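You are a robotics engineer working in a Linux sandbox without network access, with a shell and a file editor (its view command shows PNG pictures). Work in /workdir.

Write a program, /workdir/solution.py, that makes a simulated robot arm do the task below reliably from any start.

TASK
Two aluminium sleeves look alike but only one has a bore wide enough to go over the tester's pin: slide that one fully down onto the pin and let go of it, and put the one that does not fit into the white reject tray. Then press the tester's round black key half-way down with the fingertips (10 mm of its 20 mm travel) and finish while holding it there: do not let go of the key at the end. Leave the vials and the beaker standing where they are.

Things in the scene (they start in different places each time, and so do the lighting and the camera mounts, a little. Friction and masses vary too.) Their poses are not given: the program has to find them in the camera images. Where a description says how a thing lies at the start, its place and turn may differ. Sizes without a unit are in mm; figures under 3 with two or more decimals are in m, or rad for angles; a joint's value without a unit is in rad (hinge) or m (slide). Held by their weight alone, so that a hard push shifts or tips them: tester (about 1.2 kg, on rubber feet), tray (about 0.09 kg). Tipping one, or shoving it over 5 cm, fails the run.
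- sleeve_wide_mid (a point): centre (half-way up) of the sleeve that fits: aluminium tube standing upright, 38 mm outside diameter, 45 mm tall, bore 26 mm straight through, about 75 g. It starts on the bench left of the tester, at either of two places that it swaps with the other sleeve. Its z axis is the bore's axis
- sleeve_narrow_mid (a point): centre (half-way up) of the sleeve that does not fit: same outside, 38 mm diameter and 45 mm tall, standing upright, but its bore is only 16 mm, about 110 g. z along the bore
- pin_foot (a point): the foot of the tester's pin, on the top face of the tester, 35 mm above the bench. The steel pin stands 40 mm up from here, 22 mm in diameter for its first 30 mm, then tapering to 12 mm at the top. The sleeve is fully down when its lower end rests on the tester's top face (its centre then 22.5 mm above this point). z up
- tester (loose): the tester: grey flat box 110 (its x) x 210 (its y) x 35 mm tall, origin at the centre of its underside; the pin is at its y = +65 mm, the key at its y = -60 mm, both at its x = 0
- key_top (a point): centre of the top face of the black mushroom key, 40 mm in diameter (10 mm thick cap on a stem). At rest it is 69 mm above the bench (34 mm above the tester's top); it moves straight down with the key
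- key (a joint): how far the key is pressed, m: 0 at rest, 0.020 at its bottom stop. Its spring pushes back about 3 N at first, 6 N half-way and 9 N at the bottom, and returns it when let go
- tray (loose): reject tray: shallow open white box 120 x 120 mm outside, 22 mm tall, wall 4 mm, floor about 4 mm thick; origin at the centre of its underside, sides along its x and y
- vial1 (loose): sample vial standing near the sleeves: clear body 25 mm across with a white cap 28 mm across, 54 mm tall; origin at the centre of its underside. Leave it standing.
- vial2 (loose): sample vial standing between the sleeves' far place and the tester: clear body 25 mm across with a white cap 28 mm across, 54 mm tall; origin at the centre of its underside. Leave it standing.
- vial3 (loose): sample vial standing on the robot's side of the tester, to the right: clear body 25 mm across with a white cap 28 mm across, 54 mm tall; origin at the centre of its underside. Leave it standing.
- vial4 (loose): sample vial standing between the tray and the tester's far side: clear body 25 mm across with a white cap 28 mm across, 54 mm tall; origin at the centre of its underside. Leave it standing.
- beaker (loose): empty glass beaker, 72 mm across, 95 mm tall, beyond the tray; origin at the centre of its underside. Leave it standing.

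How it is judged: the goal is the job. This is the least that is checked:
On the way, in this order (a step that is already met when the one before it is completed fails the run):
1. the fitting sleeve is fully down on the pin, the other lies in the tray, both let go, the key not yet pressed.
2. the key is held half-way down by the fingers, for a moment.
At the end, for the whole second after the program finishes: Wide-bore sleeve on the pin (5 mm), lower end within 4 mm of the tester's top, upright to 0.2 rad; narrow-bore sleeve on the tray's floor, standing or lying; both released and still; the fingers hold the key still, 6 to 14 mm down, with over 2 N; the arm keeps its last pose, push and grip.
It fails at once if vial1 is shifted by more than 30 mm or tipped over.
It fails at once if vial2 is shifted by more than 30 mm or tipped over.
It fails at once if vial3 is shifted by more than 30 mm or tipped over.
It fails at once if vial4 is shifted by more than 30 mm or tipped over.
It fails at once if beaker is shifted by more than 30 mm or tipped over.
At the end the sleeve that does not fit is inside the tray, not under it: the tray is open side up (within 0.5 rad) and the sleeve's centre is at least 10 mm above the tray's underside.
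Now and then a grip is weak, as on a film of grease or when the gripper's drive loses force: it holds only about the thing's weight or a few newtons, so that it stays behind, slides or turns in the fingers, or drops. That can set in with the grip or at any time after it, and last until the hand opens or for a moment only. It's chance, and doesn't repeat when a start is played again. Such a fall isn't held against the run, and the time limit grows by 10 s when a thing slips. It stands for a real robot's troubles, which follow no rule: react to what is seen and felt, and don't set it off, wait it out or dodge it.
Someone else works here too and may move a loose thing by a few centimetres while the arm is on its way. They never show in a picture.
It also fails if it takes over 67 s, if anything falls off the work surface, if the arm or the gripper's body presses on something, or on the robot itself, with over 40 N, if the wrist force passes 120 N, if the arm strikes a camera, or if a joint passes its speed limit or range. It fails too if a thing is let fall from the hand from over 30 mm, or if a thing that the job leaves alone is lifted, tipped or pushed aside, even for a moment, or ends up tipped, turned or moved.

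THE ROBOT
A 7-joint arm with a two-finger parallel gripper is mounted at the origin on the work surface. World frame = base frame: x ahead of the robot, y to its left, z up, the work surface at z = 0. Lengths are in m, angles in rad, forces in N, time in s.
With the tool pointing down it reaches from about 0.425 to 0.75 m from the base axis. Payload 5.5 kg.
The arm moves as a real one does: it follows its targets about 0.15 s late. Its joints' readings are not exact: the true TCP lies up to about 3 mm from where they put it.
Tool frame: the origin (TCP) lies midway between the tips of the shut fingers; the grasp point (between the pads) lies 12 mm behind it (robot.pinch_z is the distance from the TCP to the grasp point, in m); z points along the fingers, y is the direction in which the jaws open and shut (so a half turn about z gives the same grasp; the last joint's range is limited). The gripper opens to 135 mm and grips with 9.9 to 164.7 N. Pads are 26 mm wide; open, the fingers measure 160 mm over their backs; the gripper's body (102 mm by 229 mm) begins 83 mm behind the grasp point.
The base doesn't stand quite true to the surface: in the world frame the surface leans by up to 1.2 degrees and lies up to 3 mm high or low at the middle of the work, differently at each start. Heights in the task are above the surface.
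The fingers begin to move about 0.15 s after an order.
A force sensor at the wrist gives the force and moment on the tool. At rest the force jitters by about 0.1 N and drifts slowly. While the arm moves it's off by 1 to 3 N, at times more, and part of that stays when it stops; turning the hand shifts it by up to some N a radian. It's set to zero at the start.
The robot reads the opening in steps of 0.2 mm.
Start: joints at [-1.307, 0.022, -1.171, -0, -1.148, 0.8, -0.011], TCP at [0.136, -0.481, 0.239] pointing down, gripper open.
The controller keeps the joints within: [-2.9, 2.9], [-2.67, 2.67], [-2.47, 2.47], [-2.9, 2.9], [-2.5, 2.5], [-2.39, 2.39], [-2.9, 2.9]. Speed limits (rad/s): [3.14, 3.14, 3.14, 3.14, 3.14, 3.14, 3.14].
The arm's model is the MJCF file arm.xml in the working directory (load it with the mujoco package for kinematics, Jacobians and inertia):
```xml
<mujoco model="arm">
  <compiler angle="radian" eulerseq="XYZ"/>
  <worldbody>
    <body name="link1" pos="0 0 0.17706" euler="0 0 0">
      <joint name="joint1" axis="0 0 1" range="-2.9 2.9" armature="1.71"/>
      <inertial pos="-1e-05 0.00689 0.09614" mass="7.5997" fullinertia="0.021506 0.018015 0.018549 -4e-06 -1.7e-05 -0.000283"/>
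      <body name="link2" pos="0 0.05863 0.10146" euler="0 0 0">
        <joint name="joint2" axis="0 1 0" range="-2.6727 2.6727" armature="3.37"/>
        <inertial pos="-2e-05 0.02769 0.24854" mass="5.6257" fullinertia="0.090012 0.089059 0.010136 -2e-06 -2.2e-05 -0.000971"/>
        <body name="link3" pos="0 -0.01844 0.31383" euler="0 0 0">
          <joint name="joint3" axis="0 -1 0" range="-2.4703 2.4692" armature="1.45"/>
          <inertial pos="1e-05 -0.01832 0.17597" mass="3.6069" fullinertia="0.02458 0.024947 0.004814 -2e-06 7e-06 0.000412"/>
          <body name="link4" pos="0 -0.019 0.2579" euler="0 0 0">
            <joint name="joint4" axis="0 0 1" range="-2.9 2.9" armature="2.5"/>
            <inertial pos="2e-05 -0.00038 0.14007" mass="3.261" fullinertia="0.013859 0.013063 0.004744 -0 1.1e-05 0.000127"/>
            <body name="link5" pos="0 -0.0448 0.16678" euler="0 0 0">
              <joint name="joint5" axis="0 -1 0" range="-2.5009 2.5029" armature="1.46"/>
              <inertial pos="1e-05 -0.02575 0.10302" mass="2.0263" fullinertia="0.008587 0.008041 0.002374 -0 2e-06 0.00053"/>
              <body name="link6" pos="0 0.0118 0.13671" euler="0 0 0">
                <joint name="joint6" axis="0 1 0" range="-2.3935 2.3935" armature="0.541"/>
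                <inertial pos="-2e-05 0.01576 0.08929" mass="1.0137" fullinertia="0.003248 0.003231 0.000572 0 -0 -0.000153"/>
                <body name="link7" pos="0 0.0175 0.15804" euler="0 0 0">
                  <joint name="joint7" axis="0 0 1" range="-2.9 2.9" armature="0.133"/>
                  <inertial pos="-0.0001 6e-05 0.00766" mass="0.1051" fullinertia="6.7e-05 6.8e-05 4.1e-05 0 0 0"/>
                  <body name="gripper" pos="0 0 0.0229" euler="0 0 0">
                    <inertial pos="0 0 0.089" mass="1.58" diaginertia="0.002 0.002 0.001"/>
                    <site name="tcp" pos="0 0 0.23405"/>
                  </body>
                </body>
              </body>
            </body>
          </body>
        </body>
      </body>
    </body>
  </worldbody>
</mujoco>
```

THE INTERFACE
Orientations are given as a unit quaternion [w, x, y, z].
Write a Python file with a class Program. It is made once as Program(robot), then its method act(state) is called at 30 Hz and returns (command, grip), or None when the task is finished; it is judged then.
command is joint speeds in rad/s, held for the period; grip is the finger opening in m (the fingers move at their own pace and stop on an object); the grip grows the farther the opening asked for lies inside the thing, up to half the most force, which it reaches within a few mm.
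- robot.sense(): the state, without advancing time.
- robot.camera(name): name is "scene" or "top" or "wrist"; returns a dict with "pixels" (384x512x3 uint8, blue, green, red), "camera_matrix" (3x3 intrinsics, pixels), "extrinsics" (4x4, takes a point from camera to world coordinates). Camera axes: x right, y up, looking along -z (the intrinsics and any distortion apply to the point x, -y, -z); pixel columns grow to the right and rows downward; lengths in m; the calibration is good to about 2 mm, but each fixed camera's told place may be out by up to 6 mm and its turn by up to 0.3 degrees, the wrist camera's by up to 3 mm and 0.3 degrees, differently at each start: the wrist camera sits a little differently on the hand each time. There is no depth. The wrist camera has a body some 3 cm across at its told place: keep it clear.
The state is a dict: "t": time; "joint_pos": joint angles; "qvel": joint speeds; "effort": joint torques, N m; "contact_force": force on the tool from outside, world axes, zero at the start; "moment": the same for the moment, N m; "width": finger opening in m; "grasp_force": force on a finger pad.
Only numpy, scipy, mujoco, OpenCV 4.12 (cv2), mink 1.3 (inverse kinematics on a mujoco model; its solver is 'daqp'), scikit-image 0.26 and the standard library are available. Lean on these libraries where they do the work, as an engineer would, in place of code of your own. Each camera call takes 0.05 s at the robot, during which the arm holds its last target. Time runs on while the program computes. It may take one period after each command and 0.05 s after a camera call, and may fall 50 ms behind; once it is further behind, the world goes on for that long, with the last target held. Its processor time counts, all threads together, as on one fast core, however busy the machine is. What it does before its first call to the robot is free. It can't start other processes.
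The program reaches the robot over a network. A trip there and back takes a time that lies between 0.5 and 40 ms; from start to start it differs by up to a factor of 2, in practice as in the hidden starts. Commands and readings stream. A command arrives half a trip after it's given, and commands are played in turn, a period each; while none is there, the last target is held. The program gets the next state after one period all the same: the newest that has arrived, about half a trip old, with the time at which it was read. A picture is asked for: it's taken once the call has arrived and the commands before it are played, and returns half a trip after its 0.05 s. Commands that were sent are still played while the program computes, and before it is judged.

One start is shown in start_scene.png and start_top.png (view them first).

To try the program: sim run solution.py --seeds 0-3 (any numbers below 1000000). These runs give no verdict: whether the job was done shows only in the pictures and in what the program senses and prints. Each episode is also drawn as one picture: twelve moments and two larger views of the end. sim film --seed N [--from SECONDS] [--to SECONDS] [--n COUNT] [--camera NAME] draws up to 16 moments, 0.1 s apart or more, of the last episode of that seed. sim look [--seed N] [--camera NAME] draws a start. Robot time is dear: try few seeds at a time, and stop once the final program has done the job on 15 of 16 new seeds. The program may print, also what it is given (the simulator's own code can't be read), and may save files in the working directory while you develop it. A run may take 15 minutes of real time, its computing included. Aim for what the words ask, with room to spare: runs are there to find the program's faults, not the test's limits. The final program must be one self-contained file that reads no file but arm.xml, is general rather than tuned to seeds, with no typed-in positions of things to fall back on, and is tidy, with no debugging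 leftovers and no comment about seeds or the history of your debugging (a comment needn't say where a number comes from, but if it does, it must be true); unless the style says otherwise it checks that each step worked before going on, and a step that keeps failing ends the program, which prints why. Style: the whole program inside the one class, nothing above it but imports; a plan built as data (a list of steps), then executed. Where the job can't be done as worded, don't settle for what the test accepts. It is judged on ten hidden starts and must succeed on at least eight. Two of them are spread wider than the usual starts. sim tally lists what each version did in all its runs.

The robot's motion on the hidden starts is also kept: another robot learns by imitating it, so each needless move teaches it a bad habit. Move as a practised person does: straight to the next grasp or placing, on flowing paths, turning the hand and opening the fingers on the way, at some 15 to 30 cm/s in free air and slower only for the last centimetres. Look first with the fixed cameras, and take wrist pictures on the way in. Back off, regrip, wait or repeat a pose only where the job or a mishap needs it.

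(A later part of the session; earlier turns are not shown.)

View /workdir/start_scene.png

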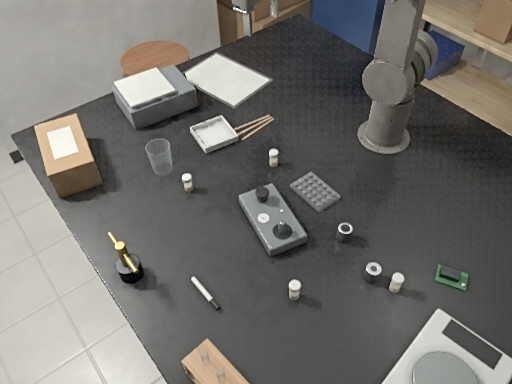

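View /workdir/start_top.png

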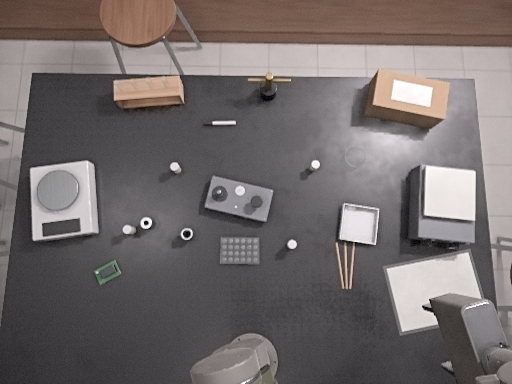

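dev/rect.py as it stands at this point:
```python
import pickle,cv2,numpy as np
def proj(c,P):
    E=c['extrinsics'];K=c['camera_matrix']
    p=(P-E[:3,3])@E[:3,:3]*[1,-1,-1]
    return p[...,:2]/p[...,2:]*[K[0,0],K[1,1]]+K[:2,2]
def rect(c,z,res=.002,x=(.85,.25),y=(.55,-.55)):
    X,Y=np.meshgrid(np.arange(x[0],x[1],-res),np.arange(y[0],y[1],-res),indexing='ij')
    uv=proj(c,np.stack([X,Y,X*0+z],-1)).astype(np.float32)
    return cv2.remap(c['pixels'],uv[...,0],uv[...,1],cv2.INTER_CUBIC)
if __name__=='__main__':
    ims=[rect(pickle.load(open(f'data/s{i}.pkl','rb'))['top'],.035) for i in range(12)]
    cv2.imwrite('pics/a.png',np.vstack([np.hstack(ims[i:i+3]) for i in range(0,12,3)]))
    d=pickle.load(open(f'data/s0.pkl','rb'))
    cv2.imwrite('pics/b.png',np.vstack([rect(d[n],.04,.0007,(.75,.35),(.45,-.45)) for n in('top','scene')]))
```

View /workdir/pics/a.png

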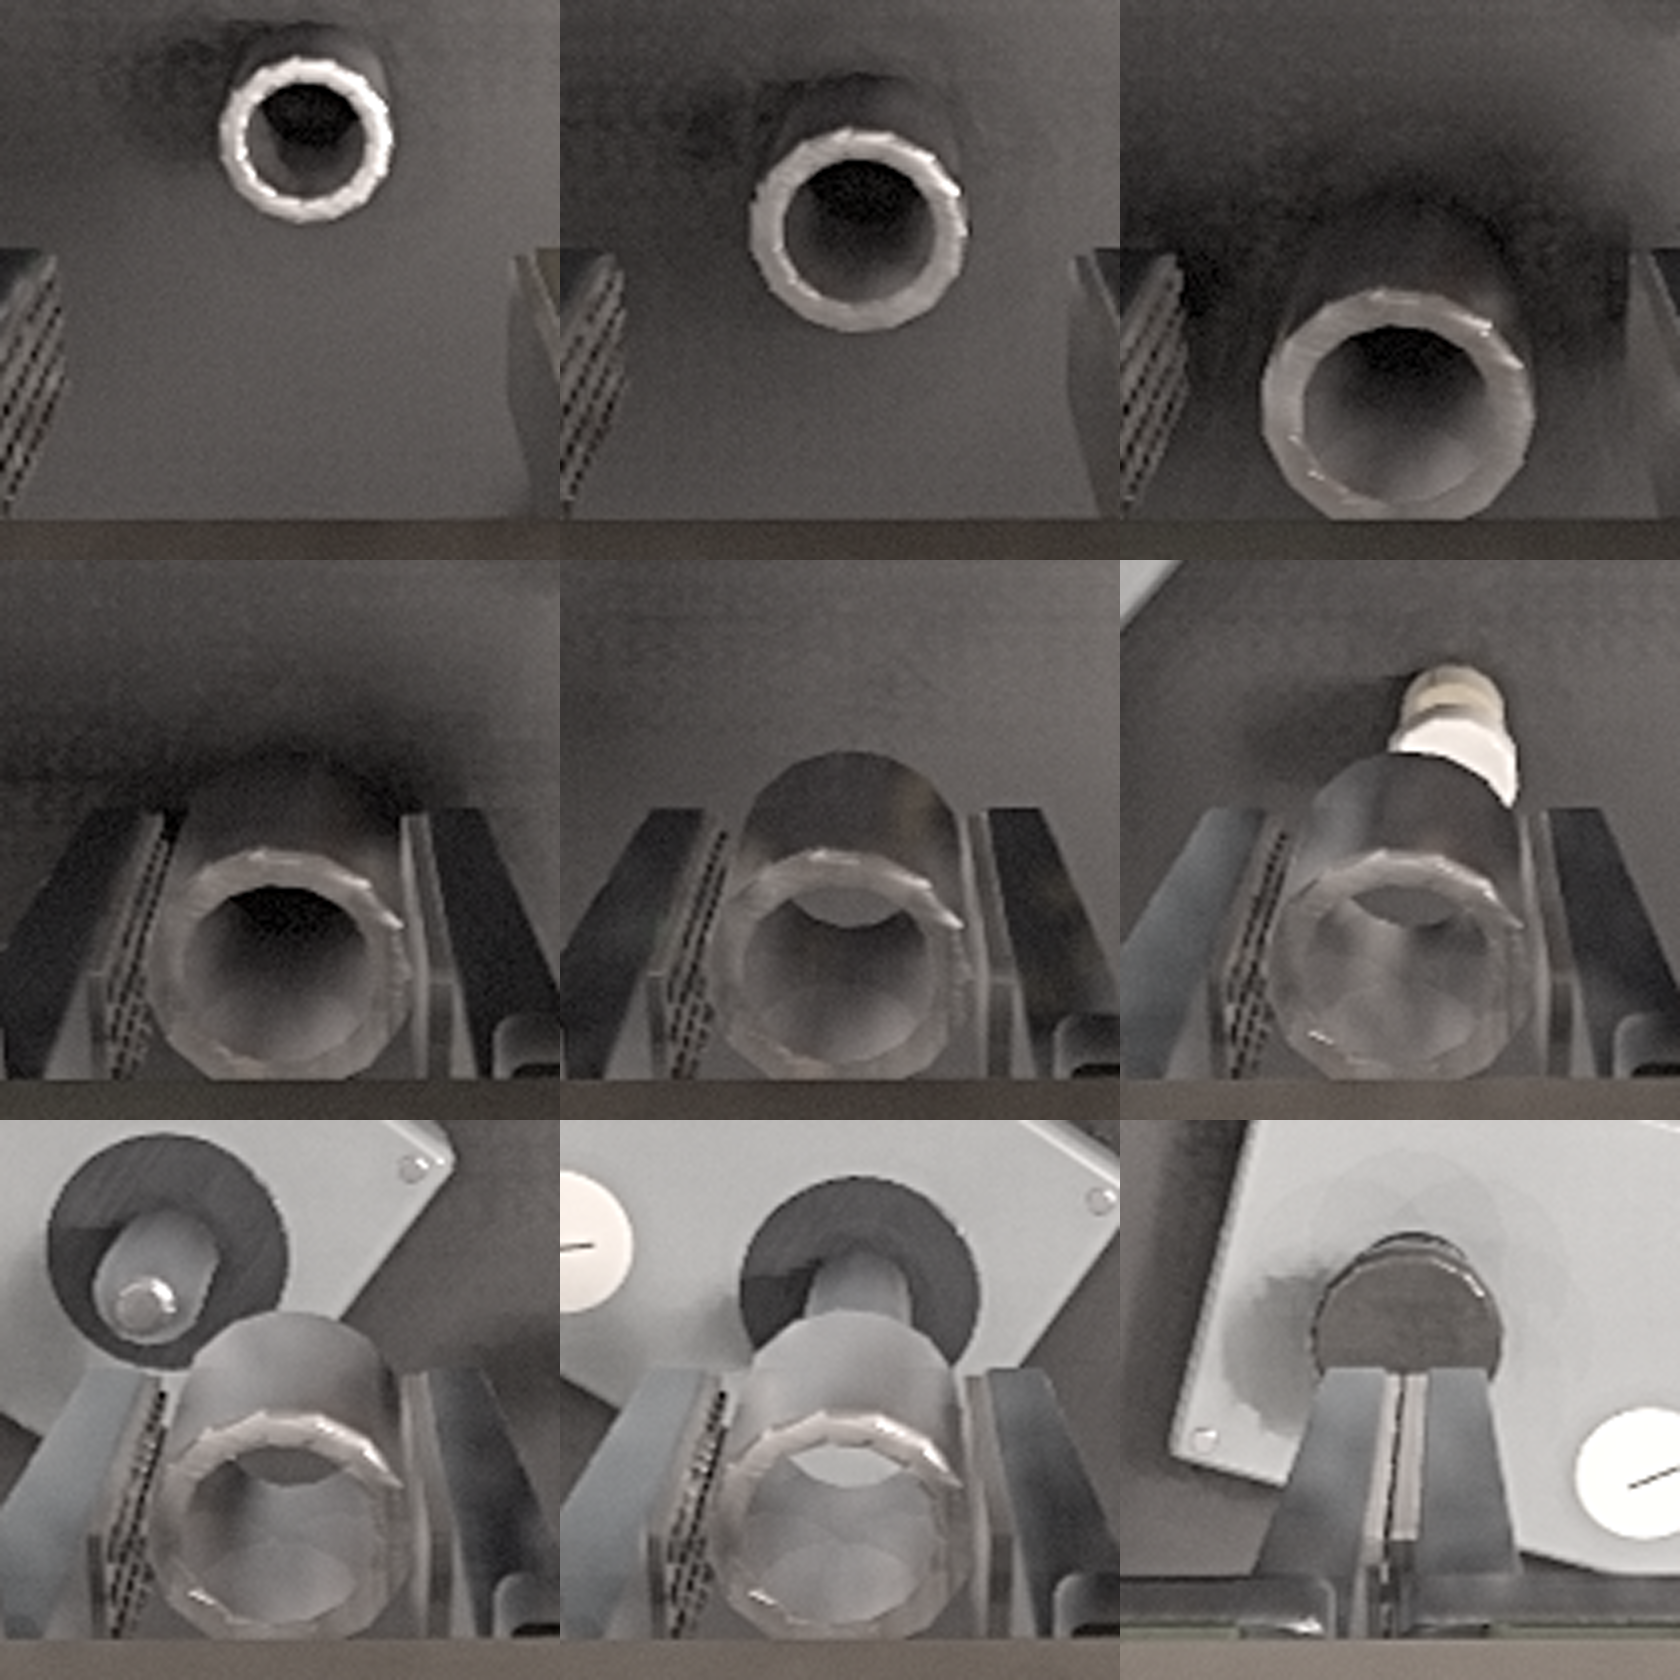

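```bash
cd /workdir; cat > dev/cal.py <<'E'
import pickle,cv2,numpy as np,sys
sys.path.insert(0,'dev')
from rect import proj,rect
from scipy.optimize import least_squares
from scipy.ndimage import map_coordinates
np.set_printoptions(precision=2,suppress=True,linewidth=200)
log,pics=pickle.load(open('data/exp1.pkl','rb'))
a=np.linspace(0,2*np.pi,60,endpoint=False);N=np.c_[np.cos(a),np.sin(a),0*a]
def fit(ks,p,sign,far=False):
    p=np.array(p,float)
    for w in (7,4,2.5,2):
        obs=[]
        for k in ks:
            c=pics[k][1];g=cv2.GaussianBlur(cv2.cvtColor(c['pixels'],6).astype(np.float32),(0,0),.7)
            P=p[:3]+p[3]*N;uv=proj(c,P);t=np.roll(uv,-1,0)-np.roll(uv,1,0);n=np.c_[-t[:,1],t[:,0]];n/=np.linalg.norm(n,axis=1)[:,None]
            n*=np.sign(((uv-uv.mean(0))*n).sum(1))[:,None]
            s=np.arange(-w,w+.01,.1);S=uv[:,None]+n[:,None]*s[:,None]
            G=-sign*np.gradient(map_coordinates(g,[S[...,1],S[...,0]],order=3),axis=1);e=uv+n*s[G.argmax(1)][:,None]
            ok=(G.max(1)>.5)&(uv[:,1]<277)&(uv[:,0]>3)
            if far: ok&=(N@(p[:3]-c['extrinsics'][:3,3]))>0
            obs.append((c,e,n,ok))
        f=lambda p:[((proj(c,p[:3]+p[3]*N)-e)*n).sum(1)[ok] for c,e,n,ok in obs]
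        p=least_squares(lambda p:np.concatenate(f(p)),p,loss='cauchy',f_scale=.4,x_scale=.001).x
    print(p*1e3,[round(float(np.median(abs(r))),2) for r in f(p)]);return p
ks=[2,3,12,13,15,17]
D=fit(ks,[.55,.132,.036,.027],-1);L=fit(ks,[.559,.061,.037,.017],1);E=fit(ks,[.503,.08,.038,.004],1);K=fit([2,13,14,15,16],[.514,.012,.07,.02],-1,True);T=fit([2,3,12,13,15,17],[.55,.132,.076,.006],1)
y=(D-K)[:2];print(np.linalg.norm(y));y/=np.linalg.norm(y);x=np.array([y[1],-y[0]]);o=D[:2]-.065*y
for n,p in zip('DLEKT',(D,L,E,K,T)):print(n,np.array([(p[:2]-o)@x,(p[:2]-o)@y,p[2]-D[2],p[3]])*1e3)
fit([3,4,5,6,7,8],[.49,.392,.046,.019],1);fit([3,4,5,6,7,8],[.49,.392,.046,.013],-1)
fit([5,7,8],[.49,.392,.046,.019],1);fit([5,7,8],[.49,.392,.046,.013],-1)
fit([13,14,15,16,17],[.386,.192,.046,.019],1);fit([13,14,15,16,17],[.386,.192,.046,.008],-1)
cv2.imwrite('pics/a.png',np.hstack([rect(pics[k][1],D[2],.0003,(.63,.44),(.2,-.06)) for k in (2,13)]))
E
python dev/cal.py
```

View /workdir/pics/a.png

```text
[555.64 132.81  38.04  27.07] [0.85, 0.3, 0.39, 0.2, 0.15, 0.8]
[563.27  65.76  38.68  16.24] [0.9, 0.3, 0.3, 0.15, 0.09, 0.81]
[509.05  81.42  39.86   4.09] [0.85, 0.4, 0.31, 0.1, 0.09, 0.75]
[520.17  11.68  69.47  19.1 ] [0.6, 0.19, 0.11, 0.38, 0.25]
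[554.73 132.8   79.31   6.64] [0.37, 0.62, 1.53, 0.83, 0.73, 1.45]
0.12620958459486165
D [-0.   65.    0.   27.07]
L [26.16  2.8   0.63 16.24]
E [-30.27   2.59   1.82   4.09]
K [ -0.   -61.21  31.43  19.1 ]
T [-0.87 64.74 41.27  6.64]
[493.76 394.53  48.49  18.51] [1.05, 0.39, 0.3, 0.3, 0.3, 0.51]
[493.74 394.58  48.85  13.26] [1.15, 0.29, 0.2, 0.19, 0.1, 0.45]
[493.61 394.61  49.09  18.5 ] [0.34, 0.21, 0.45]
[493.74 394.69  48.92  13.25] [0.2, 0.11, 0.36]
[390.41 192.09  45.55  18.47] [0.39, 0.39, 0.42, 0.3, 0.4]
[390.21 192.46  45.39   8.48] [0.2, 0.1, 0.35, 0.15, 0.29]
```

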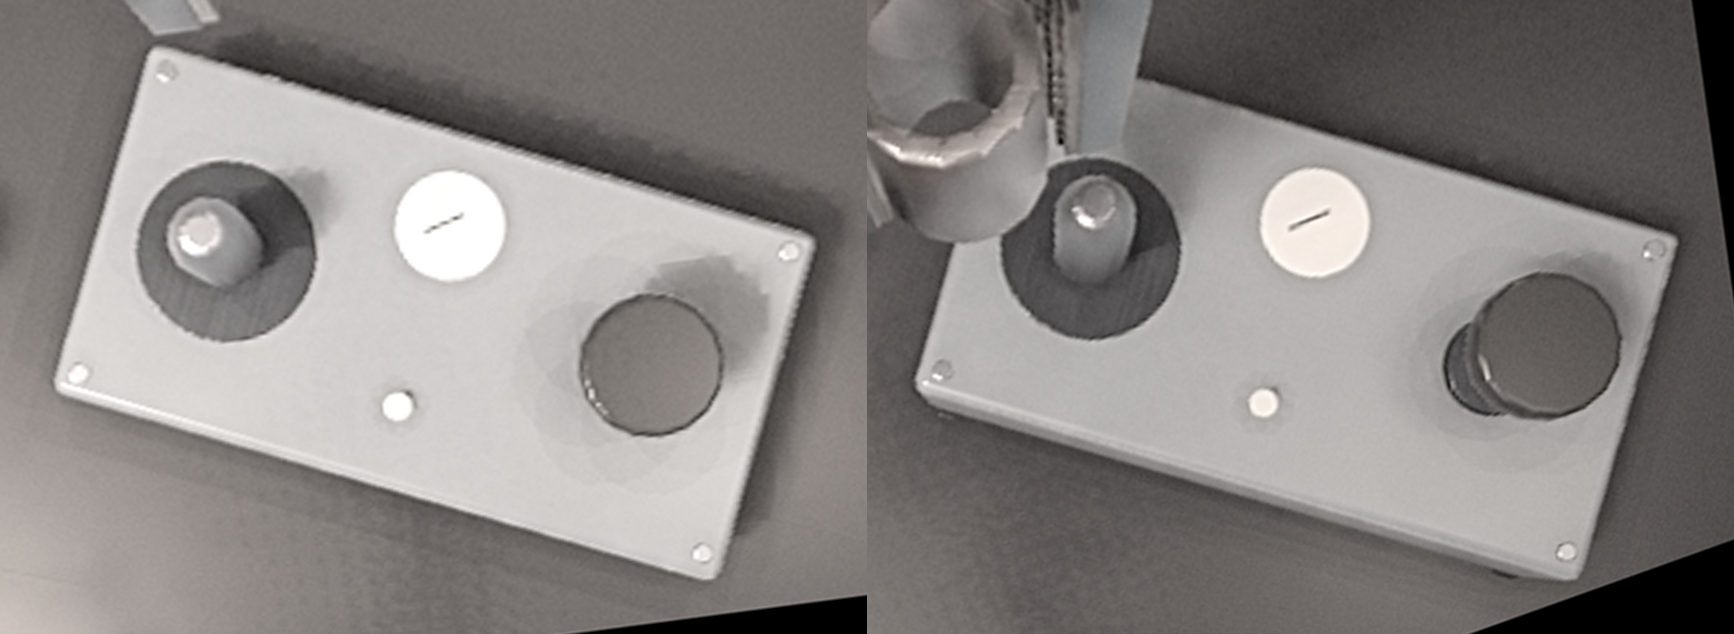

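```bash
cd /workdir; cat > solution.py <<'E'
from collections import deque
from types import SimpleNamespace

import cv2
import mink
import mujoco
import numpy as np
from scipy.optimize import least_squares
from scipy.spatial.transform import Rotation


class Program:
    """Puts the wide sleeve on the pin and the narrow one in the tray, then holds the key half-way.

    Every step is a generator that yields once per control period. Things are found by fitting
    their outlines to picture edges; a thing's pose is (x, y, z of its underside, yaw).
    """

    DT = 1 / 30
    TRIES = 4

    SLEEVE_H, SLEEVE_R = 0.045, 0.019
    VIAL_H, VIAL_R = 0.054, 0.014
    TESTER_H, PIN_H, KEY_H = 0.035, 0.075, 0.069
    PIN_Y, KEY_Y, KEY_PRESS = 0.065, -0.060, 0.010
    TRAY_H, TRAY_FLOOR = 0.022, 0.004

    OPEN, GRIP, SHUT = 0.062, 0.030, 0.0
    GRIP_H = 0.019          # fingertips above the sleeve's lower end
    CRUISE_H = 0.125        # fingertips above the bench between places
    INNER_REACH = 0.42
    SPEED, SPEED_Z, SPEED_YAW = 0.28, 0.20, 1.5
    BRAKE, ACCEL = 0.7, 1.1

    class Failed(Exception):
        """A step's check did not pass."""

    # ------------------------------------------------------------------ plan

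    def __init__(self, robot):
        cv2.setNumThreads(1)
        self.robot = robot
        model = mujoco.MjModel.from_xml_path("arm.xml")
        self.target, self.sensed = mink.Configuration(model), mink.Configuration(model)
        self.tool_task = mink.FrameTask("tcp", "site", 1.0, 1.0)
        self.posture_task = mink.PostureTask(model, [0, 0.01, 0.01, 0.03, 0.01, 0.01, 0], gain=0.02)
        self.limits = [mink.ConfigurationLimit(model, min_distance_from_limits=0.05),
                       mink.VelocityLimit(model, {f"joint{i}": 2.4 for i in range(1, 8)})]
        self.make_things()

        self.forces = deque(maxlen=15)
        self.read(robot.sense())
        self.target.update(self.state["joint_pos"])
        self.posture_task.set_target(self.state["joint_pos"])
        self.pos, self.vel = self.tool[:3, 3].copy(), np.zeros(3)
        self.yaw, self.yaw_rate = np.arctan2(-self.tool[0, 1], self.tool[1, 1]), 0.0
        self.opening = self.state["width"]
        self.exit_z = 0.0
        self.held = None

        # (name, action, arguments, the step to go back to when its check fails)
        plan = [
            ("survey the bench", self.survey, (), "survey the bench"),
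            ("pick the wide sleeve", self.pick, (self.wide,), "pick the wide sleeve"),
            ("slide it onto the pin", self.put_on_pin, (), "pick the wide sleeve"),
            ("pick the narrow sleeve", self.pick, (self.narrow,), "pick the narrow sleeve"),
            ("put it in the tray", self.put_in_tray, (), "pick the narrow sleeve"),
            ("hold the key half-way", self.press_key, (), "hold the key half-way"),
        ]
        self.run = self.execute(plan)

    def execute(self, plan):
        names = [step[0] for step in plan]
        failures = dict.fromkeys(names, 0)
        index = 0
        while index < len(plan):
            name, action, arguments, fallback = plan[index]
            try:
                yield from action(*arguments)
                index += 1
            except self.Failed as reason:
                failures[name] += 1
                print(f"{self.state['t']:.1f} s: could not {name}: {reason}")
                if failures[name] >= self.TRIES:
                    print(f"Stopping: '{name}' failed {self.TRIES} times.")
                    return
                index = names.index(fallback)
        print(f"Done after {self.state['t']:.1f} s.")

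    def act(self, state):
        self.read(state)
        if next(self.run, "finished") == "finished":
            return None
        self.tool_task.set_target(mink.SE3.from_rotation_and_translation(
            mink.SO3.from_matrix(self.turn(self.yaw) @ np.diag([-1.0, 1.0, -1.0])), self.pos))
        speeds = mink.solve_ik(self.target, [self.tool_task, self.posture_task], self.DT, "daqp",
                               damping=1e-6, limits=self.limits)
        self.target.integrate_inplace(speeds, self.DT)
        return speeds, self.opening

    def read(self, state):
        self.state = state
        self.sensed.update(state["joint_pos"])
        self.tool = self.sensed.get_transform_frame_to_world("tcp", "site").as_matrix()
        self.forces.append(np.array(state["contact_force"]))

    # ----------------------------------------------------------------- steps

    def survey(self):
        """Find everything with the two fixed cameras."""
        yield
        self.mount = np.linalg.inv(self.tool) @ self.robot.camera("wrist")["extrinsics"]
        views = [self.picture("top"), self.picture("scene")]
        self.survey_views(views)

    def survey_views(self, views):
        taken = []
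        for thing, size in ((self.tester, 0.07), (self.tray, 0.07)):
            thing.pose, thing.score = self.best_on_bench(self.bench_scores(views, thing), taken)
            taken.append((thing.pose[:2], size))
        taken += [(self.on_tester(y), 0.06) for y in (self.PIN_Y, self.KEY_Y)]
        for thing in (self.narrow, self.wide):
            thing.pose, thing.score = self.best_on_bench(self.bench_scores(views, thing), taken)
            taken.append((thing.pose[:2], 0.025))
        caps = self.bench_scores(views, self.vials[0])
        for vial in self.vials:
            vial.pose, vial.score = self.best_on_bench(caps, taken)
            taken.append((vial.pose[:2], 0.025))
        for thing in (self.tester, self.tray, self.narrow, self.wide):
            if thing.score < 0.3:
                raise self.Failed(f"the {thing.name} is not to be seen")

    def pick(self, sleeve):
        self.opening = self.OPEN
        self.held = None
        others = [self.narrow if sleeve is self.wide else self.wide, *self.vials]

        def aim():
            return sleeve.pose[:3] + [0, 0, self.GRIP_H], self.clear_yaw(sleeve, others)

        yield from self.travel(aim, self.VIAL_H - self.GRIP_H, [sleeve, *others])
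        yield from self.settle()
        self.opening = self.GRIP
        yield from self.wait_for(lambda: self.state["grasp_force"] > 5, 0.8)
        yield from self.wait_for(lambda: False, 0.07)
        self.exit_z = sleeve.pose[2] + self.VIAL_H + self.GRIP_H - 0.015
        if not self.gripping():
            raise self.Failed("the fingers shut on nothing")
        view = self.picture("wrist", mask=False)
        fit = self.refine(view, sleeve, sleeve.pose)
        if fit:
            sleeve.pose = fit.pose
        self.held = SimpleNamespace(sleeve=sleeve, offset=self.turn(-self.yaw) @ (sleeve.pose[:3] - self.pos))

    def put_on_pin(self):
        def seat():
            return self.carrying_to(np.append(self.on_tester(self.PIN_Y), self.tester.pose[2] + self.TESTER_H))

        def aim():
            point, yaw = seat()
            return point + [0, 0, self.PIN_H - self.TESTER_H + 0.003], yaw

        yield from self.travel(aim, 0.0, [self.tester], arrival_speed=0.05)
        yield from self.set_down(seat()[0], 0.05)
        yield from self.let_go()
        self.wide.pose = np.array([*self.on_tester(self.PIN_Y), self.tester.pose[2] + self.TESTER_H, 0])
        yield from self.rise(self.wide.pose[2] + self.SLEEVE_H + 0.01)
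        fit = self.refine(self.picture("wrist"), self.wide, self.wide.pose)
        print("on pin", fit and (fit.pose - self.wide.pose, fit.score))

    def put_in_tray(self):
        def floor():
            return self.carrying_to(self.tray.pose[:3] + [0, 0, self.TRAY_FLOOR])

        def aim():
            point, yaw = floor()
            return point + [0, 0, 0.008], yaw

        yield from self.travel(aim, 0.03, [self.tray], arrival_speed=0.04)
        yield from self.set_down(floor()[0], 0.04)
        yield from self.let_go()
        self.narrow.pose = self.tray.pose + [0, 0, self.TRAY_FLOOR, 0]
        yield from self.rise(self.narrow.pose[2] + self.SLEEVE_H + 0.01)
        fit = self.refine(self.picture("wrist"), self.narrow, self.narrow.pose)
        print("in tray", fit and (fit.pose - self.narrow.pose, fit.score))

    def press_key(self):
        self.opening = self.SHUT

        def aim():
            xy = self.on_tester(self.KEY_Y)
            return np.append(xy, self.tester.pose[2] + self.KEY_H + 0.007), self.bearing(xy)

        yield from self.travel(aim, 0.0, [self.tester], arrival_speed=0.03)
        goal, yaw = aim()
        top = self.tester.pose[2] + self.KEY_H
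        self.exit_z = top + 0.01
        free = self.resting_force()[2]
        while self.state["grasp_force"] < 0.6 and self.forces[-1][2] - free < 3.5:
            if self.tool[2, 3] < top - 0.007:
                raise self.Failed("the key was not felt")
            goal[2] = top - 0.02
            self.steer(goal, yaw, speed_z=0.03)
            yield
        touch = self.tool[2, 3]
        goal[2] = touch - self.KEY_PRESS
        while abs(self.pos[2] - goal[2]) > 1e-4:
            self.steer(goal, yaw, speed_z=0.03)
            yield
        yield from self.wait_for(lambda: False, 0.4)
        push = self.forces[-1][2] - free
        print("key", touch - top, touch - self.tool[2, 3], push, self.state["grasp_force"])
        if not 3.5 < push < 8.5:
            raise self.Failed(f"the key pushes back with {push:.1f} N")

    # ---------------------------------------------------------------- motion

    def steer(self, goal, yaw, speed=SPEED, speed_z=SPEED_Z):
        """Advance the commanded pose one period towards the goal, at bounded speed and acceleration."""
        def ease(distance, top_speed, brake):
            knee = 0.06 * brake
            return np.sign(distance) * min(top_speed, np.sqrt(2 * brake * abs(distance) + knee ** 2) - knee)

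        gap = goal - self.pos
        distance = np.linalg.norm(gap[:2])
        wanted = np.append(self.heading(goal) * ease(distance, speed, self.BRAKE), ease(gap[2], speed_z, self.BRAKE))
        wanted *= min(1.0, self.SPEED / (np.linalg.norm(wanted) + 1e-9))
        change = wanted - self.vel
        change[:2] *= min(1.0, self.ACCEL * self.DT / (np.linalg.norm(change[:2]) + 1e-9))
        change[2] = np.clip(change[2], -self.ACCEL * self.DT, self.ACCEL * self.DT)
        self.vel += change
        self.pos += self.vel * self.DT

        # The turn is spread over the way, and ends a little before it.
        time_left = max(0.1, (distance - 0.05) / self.SPEED)
        top_rate = min(self.SPEED_YAW * speed / self.SPEED, abs(yaw - self.yaw) / time_left)
        self.yaw_rate += np.clip(ease(yaw - self.yaw, top_rate, 4.0) - self.yaw_rate, -6 * self.DT, 6 * self.DT)
        self.yaw += self.yaw_rate * self.DT

    def heading(self, goal):
        """Direction to the goal: straight, unless that passes too close to the robot's base."""
        here, there = self.pos[:2], goal[:2]
        gap = there - here
        distance, radius = np.linalg.norm(gap), np.linalg.norm(here)
        keep_out = min(self.INNER_REACH, np.linalg.norm(there) - 0.005)
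        inward = np.arctan2(-here[1], -here[0])
        angle = (np.arctan2(gap[1], gap[0]) - inward + np.pi) % (2 * np.pi) - np.pi
        tangent = np.arcsin(min(1.0, keep_out / radius))
        if abs(angle) < tangent and distance ** 2 > radius ** 2 - keep_out ** 2:
            angle = np.copysign(tangent, angle)
        return np.array([np.cos(inward + angle), np.sin(inward + angle)])

    def travel(self, aim, rim, watched, arrival_speed=0.0):
        """Arc up, across and down to aim(), looking at the watched things on the way in.

        The hand is lined up over the goal by the time it is `rim` above it.
        """
        looks = deque([(0.11, np.inf), (0.03, np.inf), (0.004, 0.016)])
        seeing, seen = iter(()), False
        goal, yaw = aim()
        while True:
            distance = np.linalg.norm((goal - self.pos)[:2])
            off = distance + 0.04 * abs(yaw - self.yaw)
            level = goal[2] + rim
            result = next(seeing, "idle")
            if result == "idle" and looks and distance < looks[0][0] and self.pos[2] - level < looks[0][1]:
                looks.popleft()
                before = watched[0].pose.copy()
                seeing = self.look_at(watched if looks else watched[:1])
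                seen = next(seeing)
                if not looks and not seen:
                    raise self.Failed(f"the {watched[0].name} is not where it was")
                if not looks and np.linalg.norm((watched[0].pose - before)[:2]) > 0.008:
                    looks.append((0.004, 0.016))
            if result != "idle" or seen:
                goal, yaw = aim()
                seen = False

            cruise = max(self.bench_z() + self.CRUISE_H, level + 0.02)
            lowest = level + 0.004 if looks else goal[2] - 0.003 * (arrival_speed > 0)
            height = np.interp(off, [0.002, 0.004, 0.015, 0.05], [lowest, level + 0.004, level + 0.015, cruise])
            sink = np.sqrt(max(arrival_speed, 0.07) ** 2 + 2 * 0.3 * max(0.0, self.pos[2] - goal[2] - 0.005))
            speed_z = self.SPEED_Z
            if height < self.pos[2]:
                speed_z = min(self.SPEED_Z, sink, max(0.03, (self.pos[2] - height) * self.SPEED / (distance + 1e-6)))
            if self.pos[2] > self.exit_z + 0.02:
                self.exit_z = -np.inf
            clear = max(self.exit_z, level - 0.01)
            speed = np.interp(self.pos[2], [clear, clear + 0.015], [0.01 * (self.exit_z < 0), self.SPEED])
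            self.steer(np.append(goal[:2], height), yaw, speed, speed_z)
            yield
            self.check_grip()
            if self.forces[-1][2] - self.resting_force()[2] > 10:
                yield from self.back_off()
                raise self.Failed("something is in the way")
            if not looks and self.pos[2] < goal[2] + 0.0005:
                return

    def set_down(self, seat, speed):
        """Lower the held sleeve until it rests at the seat, giving way to sideways forces."""
        free, goal, stuck = self.resting_force(), seat.copy(), 0.0
        goal[2] -= 0.012
        while True:
            self.check_grip()
            force = self.forces[-1] - free
            above = self.tool[2, 3] - seat[2]
            if force[2] > 3 and above < 0.005:
                break
            if above < -0.007:
                print("no touch")
                break
            side = np.linalg.norm(force[:2])
            if side > 3:
                goal[:2] += force[:2] / side * min(0.015, 0.004 * (side - 3)) * self.DT
            if force[2] > 6:
                stuck += self.DT
                self.pos[2], self.vel[2] = self.tool[2, 3] - 0.0005, 0.0
                if stuck > 0.8:
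                    yield from self.back_off()
                    raise self.Failed("the sleeve is caught on the way down")
            self.steer(goal, self.yaw, speed_z=np.interp(self.pos[2] - seat[2], [0.001, 0.008], [0.012, speed]))
            yield
        print("touch", above, force)
        self.pos[2], self.vel[:] = self.tool[2, 3], 0.0

    def let_go(self):
        self.held = None
        self.opening = self.OPEN - 0.004
        yield from self.wait_for(lambda: self.state["width"] > 2 * self.SLEEVE_R + 0.004, 1.0)

    def rise(self, height):
        """Go straight up through the given height without stopping."""
        goal = np.append(self.pos[:2], height + 0.04)
        while self.pos[2] < height:
            self.steer(goal, self.yaw)
            yield
        self.exit_z = height - 0.005

    def back_off(self):
        self.pos, self.vel = self.tool[:3, 3] + [0, 0, 0.002], np.zeros(3)
        yield from self.rise(self.pos[2] + 0.02)

    def settle(self):
        goal = self.pos.copy()
        for _ in range(15):
            if np.linalg.norm(self.tool[:3, 3] - self.pos) < 0.006:
                break
            self.steer(goal, self.yaw)
            yield
        self.vel[:] = 0.0

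    def wait_for(self, condition, seconds):
        for _ in range(round(seconds / self.DT)):
            if condition():
                return
            yield

    def resting_force(self):
        return np.median(self.forces, axis=0)

    def gripping(self):
        return abs(self.state["width"] - 2 * self.SLEEVE_R) < 0.004

    def check_grip(self):
        if self.held and not self.gripping():
            raise self.Failed("the sleeve slipped out of the fingers")

    # -------------------------------------------------------------- geometry

    @staticmethod
    def turn(yaw):
        return Rotation.from_rotvec([0, 0, yaw]).as_matrix()

    @staticmethod
    def bearing(point):
        return np.arctan2(point[1], point[0])

    def bench_z(self):
        return max(thing.pose[2] for thing in (self.tester, self.tray))

    def on_tester(self, y):
        return self.tester.pose[:2] + y * self.turn(self.tester.pose[3])[:2, 1]

    def carrying_to(self, point):
        """Hand position and yaw that put the held sleeve's lower end at the point."""
        yaw = self.bearing(point)
        return point - self.turn(yaw) @ self.held.offset, yaw

    def clear_yaw(self, sleeve, others):
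        """The least turn of the hand that keeps the open fingers away from the sleeve's neighbours."""
        along = np.linspace(-1, 1, 21)[:, None] * [0, 0.105, 0]
        tester = np.vstack([along + [x, 0, 0] for x in np.linspace(-0.055, 0.055, 12)])
        points = np.vstack([[thing.pose[:2] for thing in others],
                            (tester @ self.turn(self.tester.pose[3]).T)[:, :2] + self.tester.pose[:2]])
        radii = np.append([thing.radius for thing in others], np.zeros(len(tester)))
        points -= sleeve.pose[:2]
        turns = np.linspace(-1.6, 1.6, 65)
        yaws = (self.bearing(sleeve.pose) + turns)[:, None]
        across = np.abs(np.cos(yaws) * points[:, 0] + np.sin(yaws) * points[:, 1]) - 0.015
        outward = np.abs(np.cos(yaws) * points[:, 1] - np.sin(yaws) * points[:, 0]) - self.OPEN / 2 - 0.016
        room = (np.hypot(np.maximum(across, 0), np.maximum(outward, 0)) - radii).min(axis=1)
        cost = 300 * np.maximum(0.016 - room, 0) + 0.3 * np.abs(turns) + 0.2 * np.abs(yaws[:, 0] - self.yaw)
        return yaws[np.argmin(cost), 0]

    # ---------------------------------------------------------------- vision

    def make_things(self):
        """Outlines as rows of (point, horizontal normal from the light side to the dark side)."""
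        def circle(radius, z, x=0.0, y=0.0, light=1, count=36):
            angle = np.linspace(0, 2 * np.pi, count, endpoint=False)
            normal = np.column_stack([np.cos(angle), np.sin(angle), np.zeros(count)])
            return np.hstack([[x, y, z] + radius * normal, light * normal])

        def rectangle(half_x, half_y, z, step):
            sides = [[[s * half_x, y, z, s, 0, 0] for y in np.arange(step - half_y, half_y - step / 2, step)]
                     + [[x, s * half_y, z, 0, s, 0] for x in np.arange(step - half_x, half_x - step / 2, step)]
                     for s in (-1, 1)]
            return np.vstack(sides)

        def thing(name, outline, z, cell, yaws=(0.0,), radius=0.0, rough=()):
            return SimpleNamespace(name=name, outline=np.vstack(outline), rough=np.vstack([*outline, *rough]),
                                   z=z, cell=cell, yaws=np.array(yaws), radius=radius, pose=None, score=0.0)

        # The radii are those of the flat light faces, inside their chamfers.
        rim = circle(0.0185, self.SLEEVE_H)
        self.wide = thing("wide sleeve", [rim, circle(0.0133, self.SLEEVE_H, light=-1)],
                          self.SLEEVE_H, 0.0015, radius=self.SLEEVE_R)
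        self.narrow = thing("narrow sleeve", [rim, circle(0.0084, self.SLEEVE_H, light=-1)],
                            self.SLEEVE_H, 0.0015, radius=self.SLEEVE_R)
        self.vials = [thing("vial", [circle(self.VIAL_R, self.VIAL_H)], self.VIAL_H, 0.0015, radius=self.VIAL_R)
                      for _ in range(4)]
        self.tray = thing("tray", [rectangle(0.06, 0.06, self.TRAY_H, 0.006)], self.TRAY_H, 0.003,
                          np.arange(-0.8, 0.75, 0.08))
        # The tester's markings: the dark disc round the pin, the dial and the lamp.
        markings = [circle(0.027, self.TESTER_H, y=self.PIN_Y, light=-1, count=48),
                    circle(0.0162, self.TESTER_H + 0.0006, 0.026, 0.003),
                    circle(0.004, self.TESTER_H + 0.002, -0.030, 0.003, count=12)]
        self.tester = thing("tester", markings, self.TESTER_H, 0.003, np.arange(-1.12, 1.15, 0.07),
                            rough=[rectangle(0.055, 0.105, self.TESTER_H, 0.01),
                                   circle(0.02, self.KEY_H, y=self.KEY_Y, light=-1, count=24)])

    def picture(self, camera, mask=True):
        shot = self.robot.camera(camera)
        return self.make_view(shot, camera == "wrist", mask)

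    def make_view(self, shot, wrist, mask):
        pose = np.array(shot["extrinsics"])
        view = SimpleNamespace(
            grey=np.sqrt(cv2.cvtColor(shot["pixels"], cv2.COLOR_BGR2GRAY).astype(np.float32)),
            matrix=shot["camera_matrix"] @ np.diag([1, -1, -1]) @ np.linalg.inv(pose)[:3],
            eye=pose[:3, 3], free=np.zeros(shot["pixels"].shape[:2], np.uint8))
        view.free[3:-3, 3:-3] = 1
        if wrist:
            view.tool = pose @ np.linalg.inv(self.mount)
            half = self.state["width"] / 2
            boxes = [((-0.2, 0.023), (-0.12, 0.12), (-0.096, -0.095))]
            if mask:
                boxes += [((-0.017, 0.017), (s * (half - 0.002), s * (half + 0.018)), (-0.09, 0.002)) for s in (-1, 1)]
                boxes += [((-0.02, 0.02), (-half - 0.065, half + 0.065), (-0.09, -0.072))]
                if self.held:
                    boxes += [((-0.022, 0.022), (-0.02, 0.02), (-0.03, self.GRIP_H + 0.002))]
            for box in boxes:
                corners = np.stack(np.meshgrid(*box), -1).reshape(-1, 3) @ view.tool[:3, :3].T + view.tool[:3, 3]
                cv2.fillConvexPoly(view.free, cv2.convexHull(self.project(view, corners).astype(np.int32)), 0)
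        return view

    @staticmethod
    def project(view, points):
        image = points @ view.matrix[:, :3].T + view.matrix[:, 3]
        return image[..., :2] / image[..., 2:]

    def scores(self, view, thing, centre, half, yaws):
        """How well the outline matches at each yaw and grid place within `half` of the centre."""
        cell, z = thing.cell, centre[2] + thing.z
        pad = int(np.hypot(*thing.rough[:, :2].T).max() / cell) + 8
        count = np.ceil(np.array(half) / cell).astype(int)
        corner = centre[:2] - (count + pad) * cell
        to_image = view.matrix @ [[cell, 0, corner[0]], [0, cell, corner[1]], [0, 0, z], [0, 0, 1]]
        size, flags = tuple(2 * (count + pad) + 1), cv2.WARP_INVERSE_MAP
        plan = cv2.warpPerspective(view.grey, to_image, size, flags=flags | cv2.INTER_LINEAR)
        plan = cv2.GaussianBlur(plan, (0, 0), 0.8)
        dark = -np.dstack([cv2.Sobel(plan, -1, 1, 0), cv2.Sobel(plan, -1, 0, 1)]) / 8
        free = cv2.erode(cv2.warpPerspective(view.free, to_image, size, flags=flags), np.ones((3, 3), np.uint8))
        dark *= (free / (cv2.magnitude(dark[..., 0].copy(), dark[..., 1].copy()) + 0.15))[..., None]
        rows, columns = 2 * count[::-1] + 1
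        maps = np.zeros((len(yaws), rows, columns), np.float32)
        for total, yaw in zip(maps, yaws):
            turn = self.turn(yaw)
            rays = thing.rough[:, :3] @ turn.T + centre[:3] - view.eye
            flat = (view.eye + rays * (z - view.eye[2]) / rays[:, 2:])[:, :2]
            cells = np.clip(np.rint((flat - centre[:2]) / cell).astype(int) + pad, 0, 2 * pad)
            stencil = np.zeros((2 * pad + 1, 2 * pad + 1, 2), np.float32)
            np.add.at(stencil, (cells[:, 1], cells[:, 0]), (thing.rough[:, 3:] @ turn.T)[:, :2] / len(cells))
            total += cv2.matchTemplate(dark, stencil, cv2.TM_CCORR)
        xs, ys = (centre[i] + np.arange(-count[i], count[i] + 1) * cell for i in (0, 1))
        return SimpleNamespace(value=maps.max(axis=0), yaw=np.asarray(yaws)[maps.argmax(axis=0)],
                               x=xs[None, :], y=ys[:, None], z=centre[2])

    def bench_scores(self, views, thing):
        """Scores over the arm's reach from the top view, backed by the scene view close by."""
        top, scene = (self.scores(view, thing, np.array([0.5, 0.0, 0.0]), (0.3, 0.58), thing.yaws) for view in views)
        slack = 2 * int(0.021 / thing.cell) + 1
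        top.value = (top.value + cv2.dilate(scene.value, np.ones((slack, slack), np.uint8))) / 2
        return top

    @staticmethod
    def best_on_bench(scores, taken=()):
        value = scores.value.copy()
        for (x, y), radius in taken:
            value[(scores.x - x) ** 2 + (scores.y - y) ** 2 < radius ** 2] = -1
        row, column = np.unravel_index(value.argmax(), value.shape)
        pose = np.array([scores.x[0, column], scores.y[row, 0], scores.z, scores.yaw[row, column]])
        return pose, value[row, column]

    def refine(self, view, thing, guess):
        """Fit the outline to the nearest edges; None if too little of it is in sight."""
        points, normals = thing.outline[:, :3], thing.outline[:, 3:]
        smooth = cv2.GaussianBlur(view.grey, (0, 0), 0.7)
        turns = len(thing.yaws) > 1

        def pixels(pose, local):
            c, s = np.cos(pose[3]), np.sin(pose[3])
            return self.project(view, local @ [[c, s, 0], [-s, c, 0], [0, 0, 1]] + pose[:3])

        pose = guess.copy()
        for reach in (6.0, 3.0, 2.0):
            at = pixels(pose, points)
            along = pixels(pose, points + 1e-3 * np.cross([0, 0, 1], normals)) - at
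            across = np.column_stack([-along[:, 1], along[:, 0]]) / np.linalg.norm(along, axis=1)[:, None]
            steps = np.arange(-reach, reach + 0.1, 0.25)
            u, v = (at[:, None] + across[:, None] * steps[:, None]).astype(np.float32).transpose(2, 0, 1)
            fall = -np.gradient(cv2.remap(smooth, u, v, cv2.INTER_CUBIC), 0.25, axis=1)
            visible = cv2.remap(view.free, u, v, cv2.INTER_NEAREST).all(axis=1)
            edges = at + across * steps[fall.argmax(axis=1)][:, None]
            found = visible & (fall.max(axis=1) > 0.1)
            if found.mean() < 0.3:
                return None

            def misses(p):
                return ((pixels(p, points[found]) - edges[found]) * across[found]).sum(axis=1)

            def residuals(p):
                return np.append(misses(p), [(p[2] - guess[2]) / 0.03, (p[3] - guess[3]) * (0.1 if turns else 1e3)])

            pose = least_squares(residuals, pose, loss="soft_l1", f_scale=0.4, x_scale=[1e-3, 1e-3, 1e-3, 1e-2],
                                 max_nfev=6).x
        return SimpleNamespace(pose=pose, score=np.sum(np.abs(misses(pose)) < 1.0) / visible.sum(),
                               visible=visible.mean())

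    def locate(self, view, thing):
        """Look for the thing within a few centimetres of its last pose, and update that pose."""
        yaws = thing.pose[3] + (np.arange(-4, 5) * 0.07 if len(thing.yaws) > 1 else np.zeros(1))
        guess, rough = self.best_on_bench(self.scores(view, thing, thing.pose, (0.06, 0.06), yaws))
        fit = self.refine(view, thing, guess)
        self.debug(thing, guess, rough, fit)
        if not fit or fit.score < 0.65 or fit.visible < 0.5 or abs(fit.pose[2]) > 0.06:
            return False
        thing.pose = fit.pose
        return True

    def look_at(self, things):
        view = self.picture("wrist")
        for thing in things:
            yield self.locate(view, thing)

    def debug(self, *a):
        pass
E
cat > dev/tail.py <<'E'


import pickle as _pk, time as _tm, os as _os
np.set_printoptions(precision=4, suppress=True, linewidth=200)
_Base = Program
class _Rec:
    def __init__(s, r, p): s.r, s.p, s.pics = r, p, []
    def sense(s): return s.r.sense()
    def camera(s, n):
        c = s.r.camera(n); s.pics.append((n, c, dict(s.p.state), s.p.held is not None, len(s.p.log))); return c
class Program(_Base):
    def __init__(s, robot):
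        s.log = []; s.notes = []; super().__init__(_Rec(robot, s))
    def debug(s, thing, guess, rough, fit):
        s.notes.append(f"{s.state['t']:.2f} pic{len(s.robot.pics)-1} {thing.name} rough {rough:.2f} " + (f"{fit.pose} d {(fit.pose-thing.pose)[:3]*1e3} score {fit.score:.2f} vis {fit.visible:.2f}" if fit else "none"))
    def dump(s):
        f = f"data/run_{int(_tm.time()*1000)%10**8}_{_os.getpid()}.pkl"; _pk.dump((s.log, s.robot.pics, s.notes), open(f, 'wb')); print("LOG", f)
    def act(s, st):
        try: r = super().act(st)
        except Exception:
            s.dump(); raise
        s.log.append((dict(st), s.pos.copy(), s.tool[:3, 3].copy(), s.yaw, s.opening))
        if r is None or st['t'] > 66: s.dump(); return None
        return r
E
cat > dev/run.sh <<'E'
#!/bin/bash
cd /workdir; cat solution.py dev/tail.py > dev/rec.py; sim run dev/rec.py --seeds $1 | tee dev/out.txt
python - <<'P'
import re,os
s=None
for l in open('dev/out.txt'):
    m=re.match(r'seed (\d+):',l)
    if m:s=m[1]
    m=re.search(r'LOG (\S+)',l)
    if m and os.path.exists(m[1]):os.rename(m[1],f'data/r{s}.pkl')
P
E
chmod +x dev/run.sh
cat > dev/off.py <<'E'
import sys,pickle,time,numpy as np,cv2
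sys.path.insert(0,'.');from solution import Program
np.set_printoptions(precision=3,suppress=True,linewidth=200)
class R:
    def __init__(s,d):s.d=d
    def sense(s):return s.d['state']
    def camera(s,n):return s.d[n]
if __name__=='__main__':
  for i in range(14):
    p=Program(R(pickle.load(open(f'data/s{i}.pkl','rb'))));t=time.process_time()
    for _ in p.survey():pass
    print(i,'%.2f'%(time.process_time()-t),*[f'{t.name[:3]}{t.pose[[0,1,3]] if len(t.yaws)>1 else t.pose[:2]}{t.score:.2f}' for t in(p.tester,p.tray,p.wide,p.narrow,*p.vials)])
E
python dev/off.py
```

```text
0 1.08 tes[ 0.539  0.072 -0.28 ]0.80 tra[ 0.542 -0.348  0.16 ]0.85 wid[0.497 0.396]0.91 nar[0.394 0.195]0.89 via[0.548 0.257]0.89 via[0.404 0.417]0.89 via[ 0.394 -0.129]0.87 via[ 0.633 -0.23 ]0.85
1 1.05 tes[0.671 0.057 0.28 ]0.78 tra[ 0.512 -0.27  -0.08 ]0.86 wid[0.426 0.291]0.91 nar[0.474 0.447]0.90 via[0.413 0.387]0.89 via[0.513 0.254]0.89 via[ 0.338 -0.132]0.88 via[ 0.66  -0.244]0.85
2 1.08 tes[ 0.641 -0.039 -0.21 ]0.79 tra[ 0.437 -0.186 -0.24 ]0.86 wid[0.53  0.366]0.90 nar[0.411 0.358]0.89 via[0.546 0.201]0.87 via[0.446 0.413]0.86 via[ 0.325 -0.171]0.83 via[ 0.593 -0.276]0.81
3 1.07 tes[ 0.551 -0.114  0.07 ]0.81 tra[ 0.443 -0.351 -0.24 ]0.85 wid[0.466 0.43 ]0.90 nar[0.388 0.312]0.90 via[0.405 0.41 ]0.87 via[0.637 0.249]0.87 via[ 0.34  -0.176]0.84 via[ 0.669 -0.239]0.84
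4 1.04 tes[ 0.557 -0.024 -0.28 ]0.80 tra[ 0.548 -0.321 -0.24 ]0.88 wid[0.376 0.363]0.87 nar[0.53 0.42]0.90 via[ 0.334 -0.178]0.89 via[0.632 0.228]0.88 via[0.428 0.399]0.87 via[ 0.596 -0.214]0.84
5 1.01 tes[0.596 0.009 0.21 ]0.79 tra[ 0.446 -0.279 -0.32 ]0.88 wid[0.405 0.321]0.90 nar[0.62  0.348]0.90 via[0.449 0.378]0.89 via[0.61  0.255]0.88 via[ 0.303 -0.213]0.85 via[ 0.635 -0.276]0.84
6 1.04 tes[ 0.575 -0.033 -0.07 ]0.81 tra[ 0.56  -0.408 -0.08 ]0.87 wid[0.466 0.443]0.89 nar[0.545 0.143]0.89 via[ 0.388 -0.144]0.89 via[0.548 0.257]0.88 via[ 0.629 -0.254]0.87 via[0.405 0.392]0.86
7 1.02 tes[ 0.683  0.015 -0.14 ]0.77 tra[ 0.554 -0.27   0.24 ]0.86 wid[0.34  0.255]0.89 nar[0.44  0.312]0.89 via[0.434 0.413]0.88 via[0.549 0.254]0.88 via[ 0.678 -0.194]0.86 via[ 0.366 -0.135]0.85
8 1.07 tes[0.512 0.087 0.14 ]0.67 tra[ 0.473 -0.315 -0.08 ]0.85 wid[0.533 0.267]0.90 nar[0.434 0.236]0.90 via[0.422 0.381]0.89 via[ 0.62  -0.267]0.88 via[ 0.365 -0.173]0.87 via[0.608 0.241]0.83
9 1.07 tes[0.629 0.012 0.14 ]0.78 tra[ 0.533 -0.24   0.24 ]0.86 wid[0.56  0.314]0.90 nar[0.343 0.303]0.88 via[0.401 0.366]0.88 via[0.605 0.228]0.88 via[ 0.407 -0.113]0.87 via[ 0.643 -0.234]0.84
10 1.02 tes[ 0.608  0.03  -0.21 ]0.78 tra[ 0.524 -0.264  0.24 ]0.86 wid[0.411 0.263]0.89 nar[0.542 0.395]0.90 via[0.408 0.354]0.89 via[0.59 0.23]0.89 via[ 0.366 -0.15 ]0.87 via[ 0.623 -0.227]0.83
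11 1.07 tes[ 0.566 -0.021 -0.14 ]0.78 tra[ 0.461 -0.384 -0.08 ]0.89 wid[0.516 0.279]0.89 nar[0.537 0.42 ]0.91 via[ 0.346 -0.165]0.89 via[ 0.626 -0.281]0.86 via[0.405 0.345]0.86 via[0.546 0.206]0.84
12 1.06 tes[ 0.626  0.165 -0.21 ]0.77 tra[ 0.449 -0.324 -0.24 ]0.86 wid[0.5   0.298]0.89 nar[0.644 0.326]0.91 via[0.506 0.108]0.90 via[ 0.392 -0.119]0.89 via[0.47  0.373]0.88 via[ 0.587 -0.192]0.87
13 1.07 tes[ 0.554 -0.087  0.   ]0.80 tra[ 0.398 -0.192 -0.16 ]0.85 wid[0.561 0.292]0.90 nar[0.506 0.352]0.89 via[0.592 0.221]0.88 via[0.405 0.378]0.85 via[ 0.66 -0.18]0.84 via[ 0.389 -0.086]0.83
```

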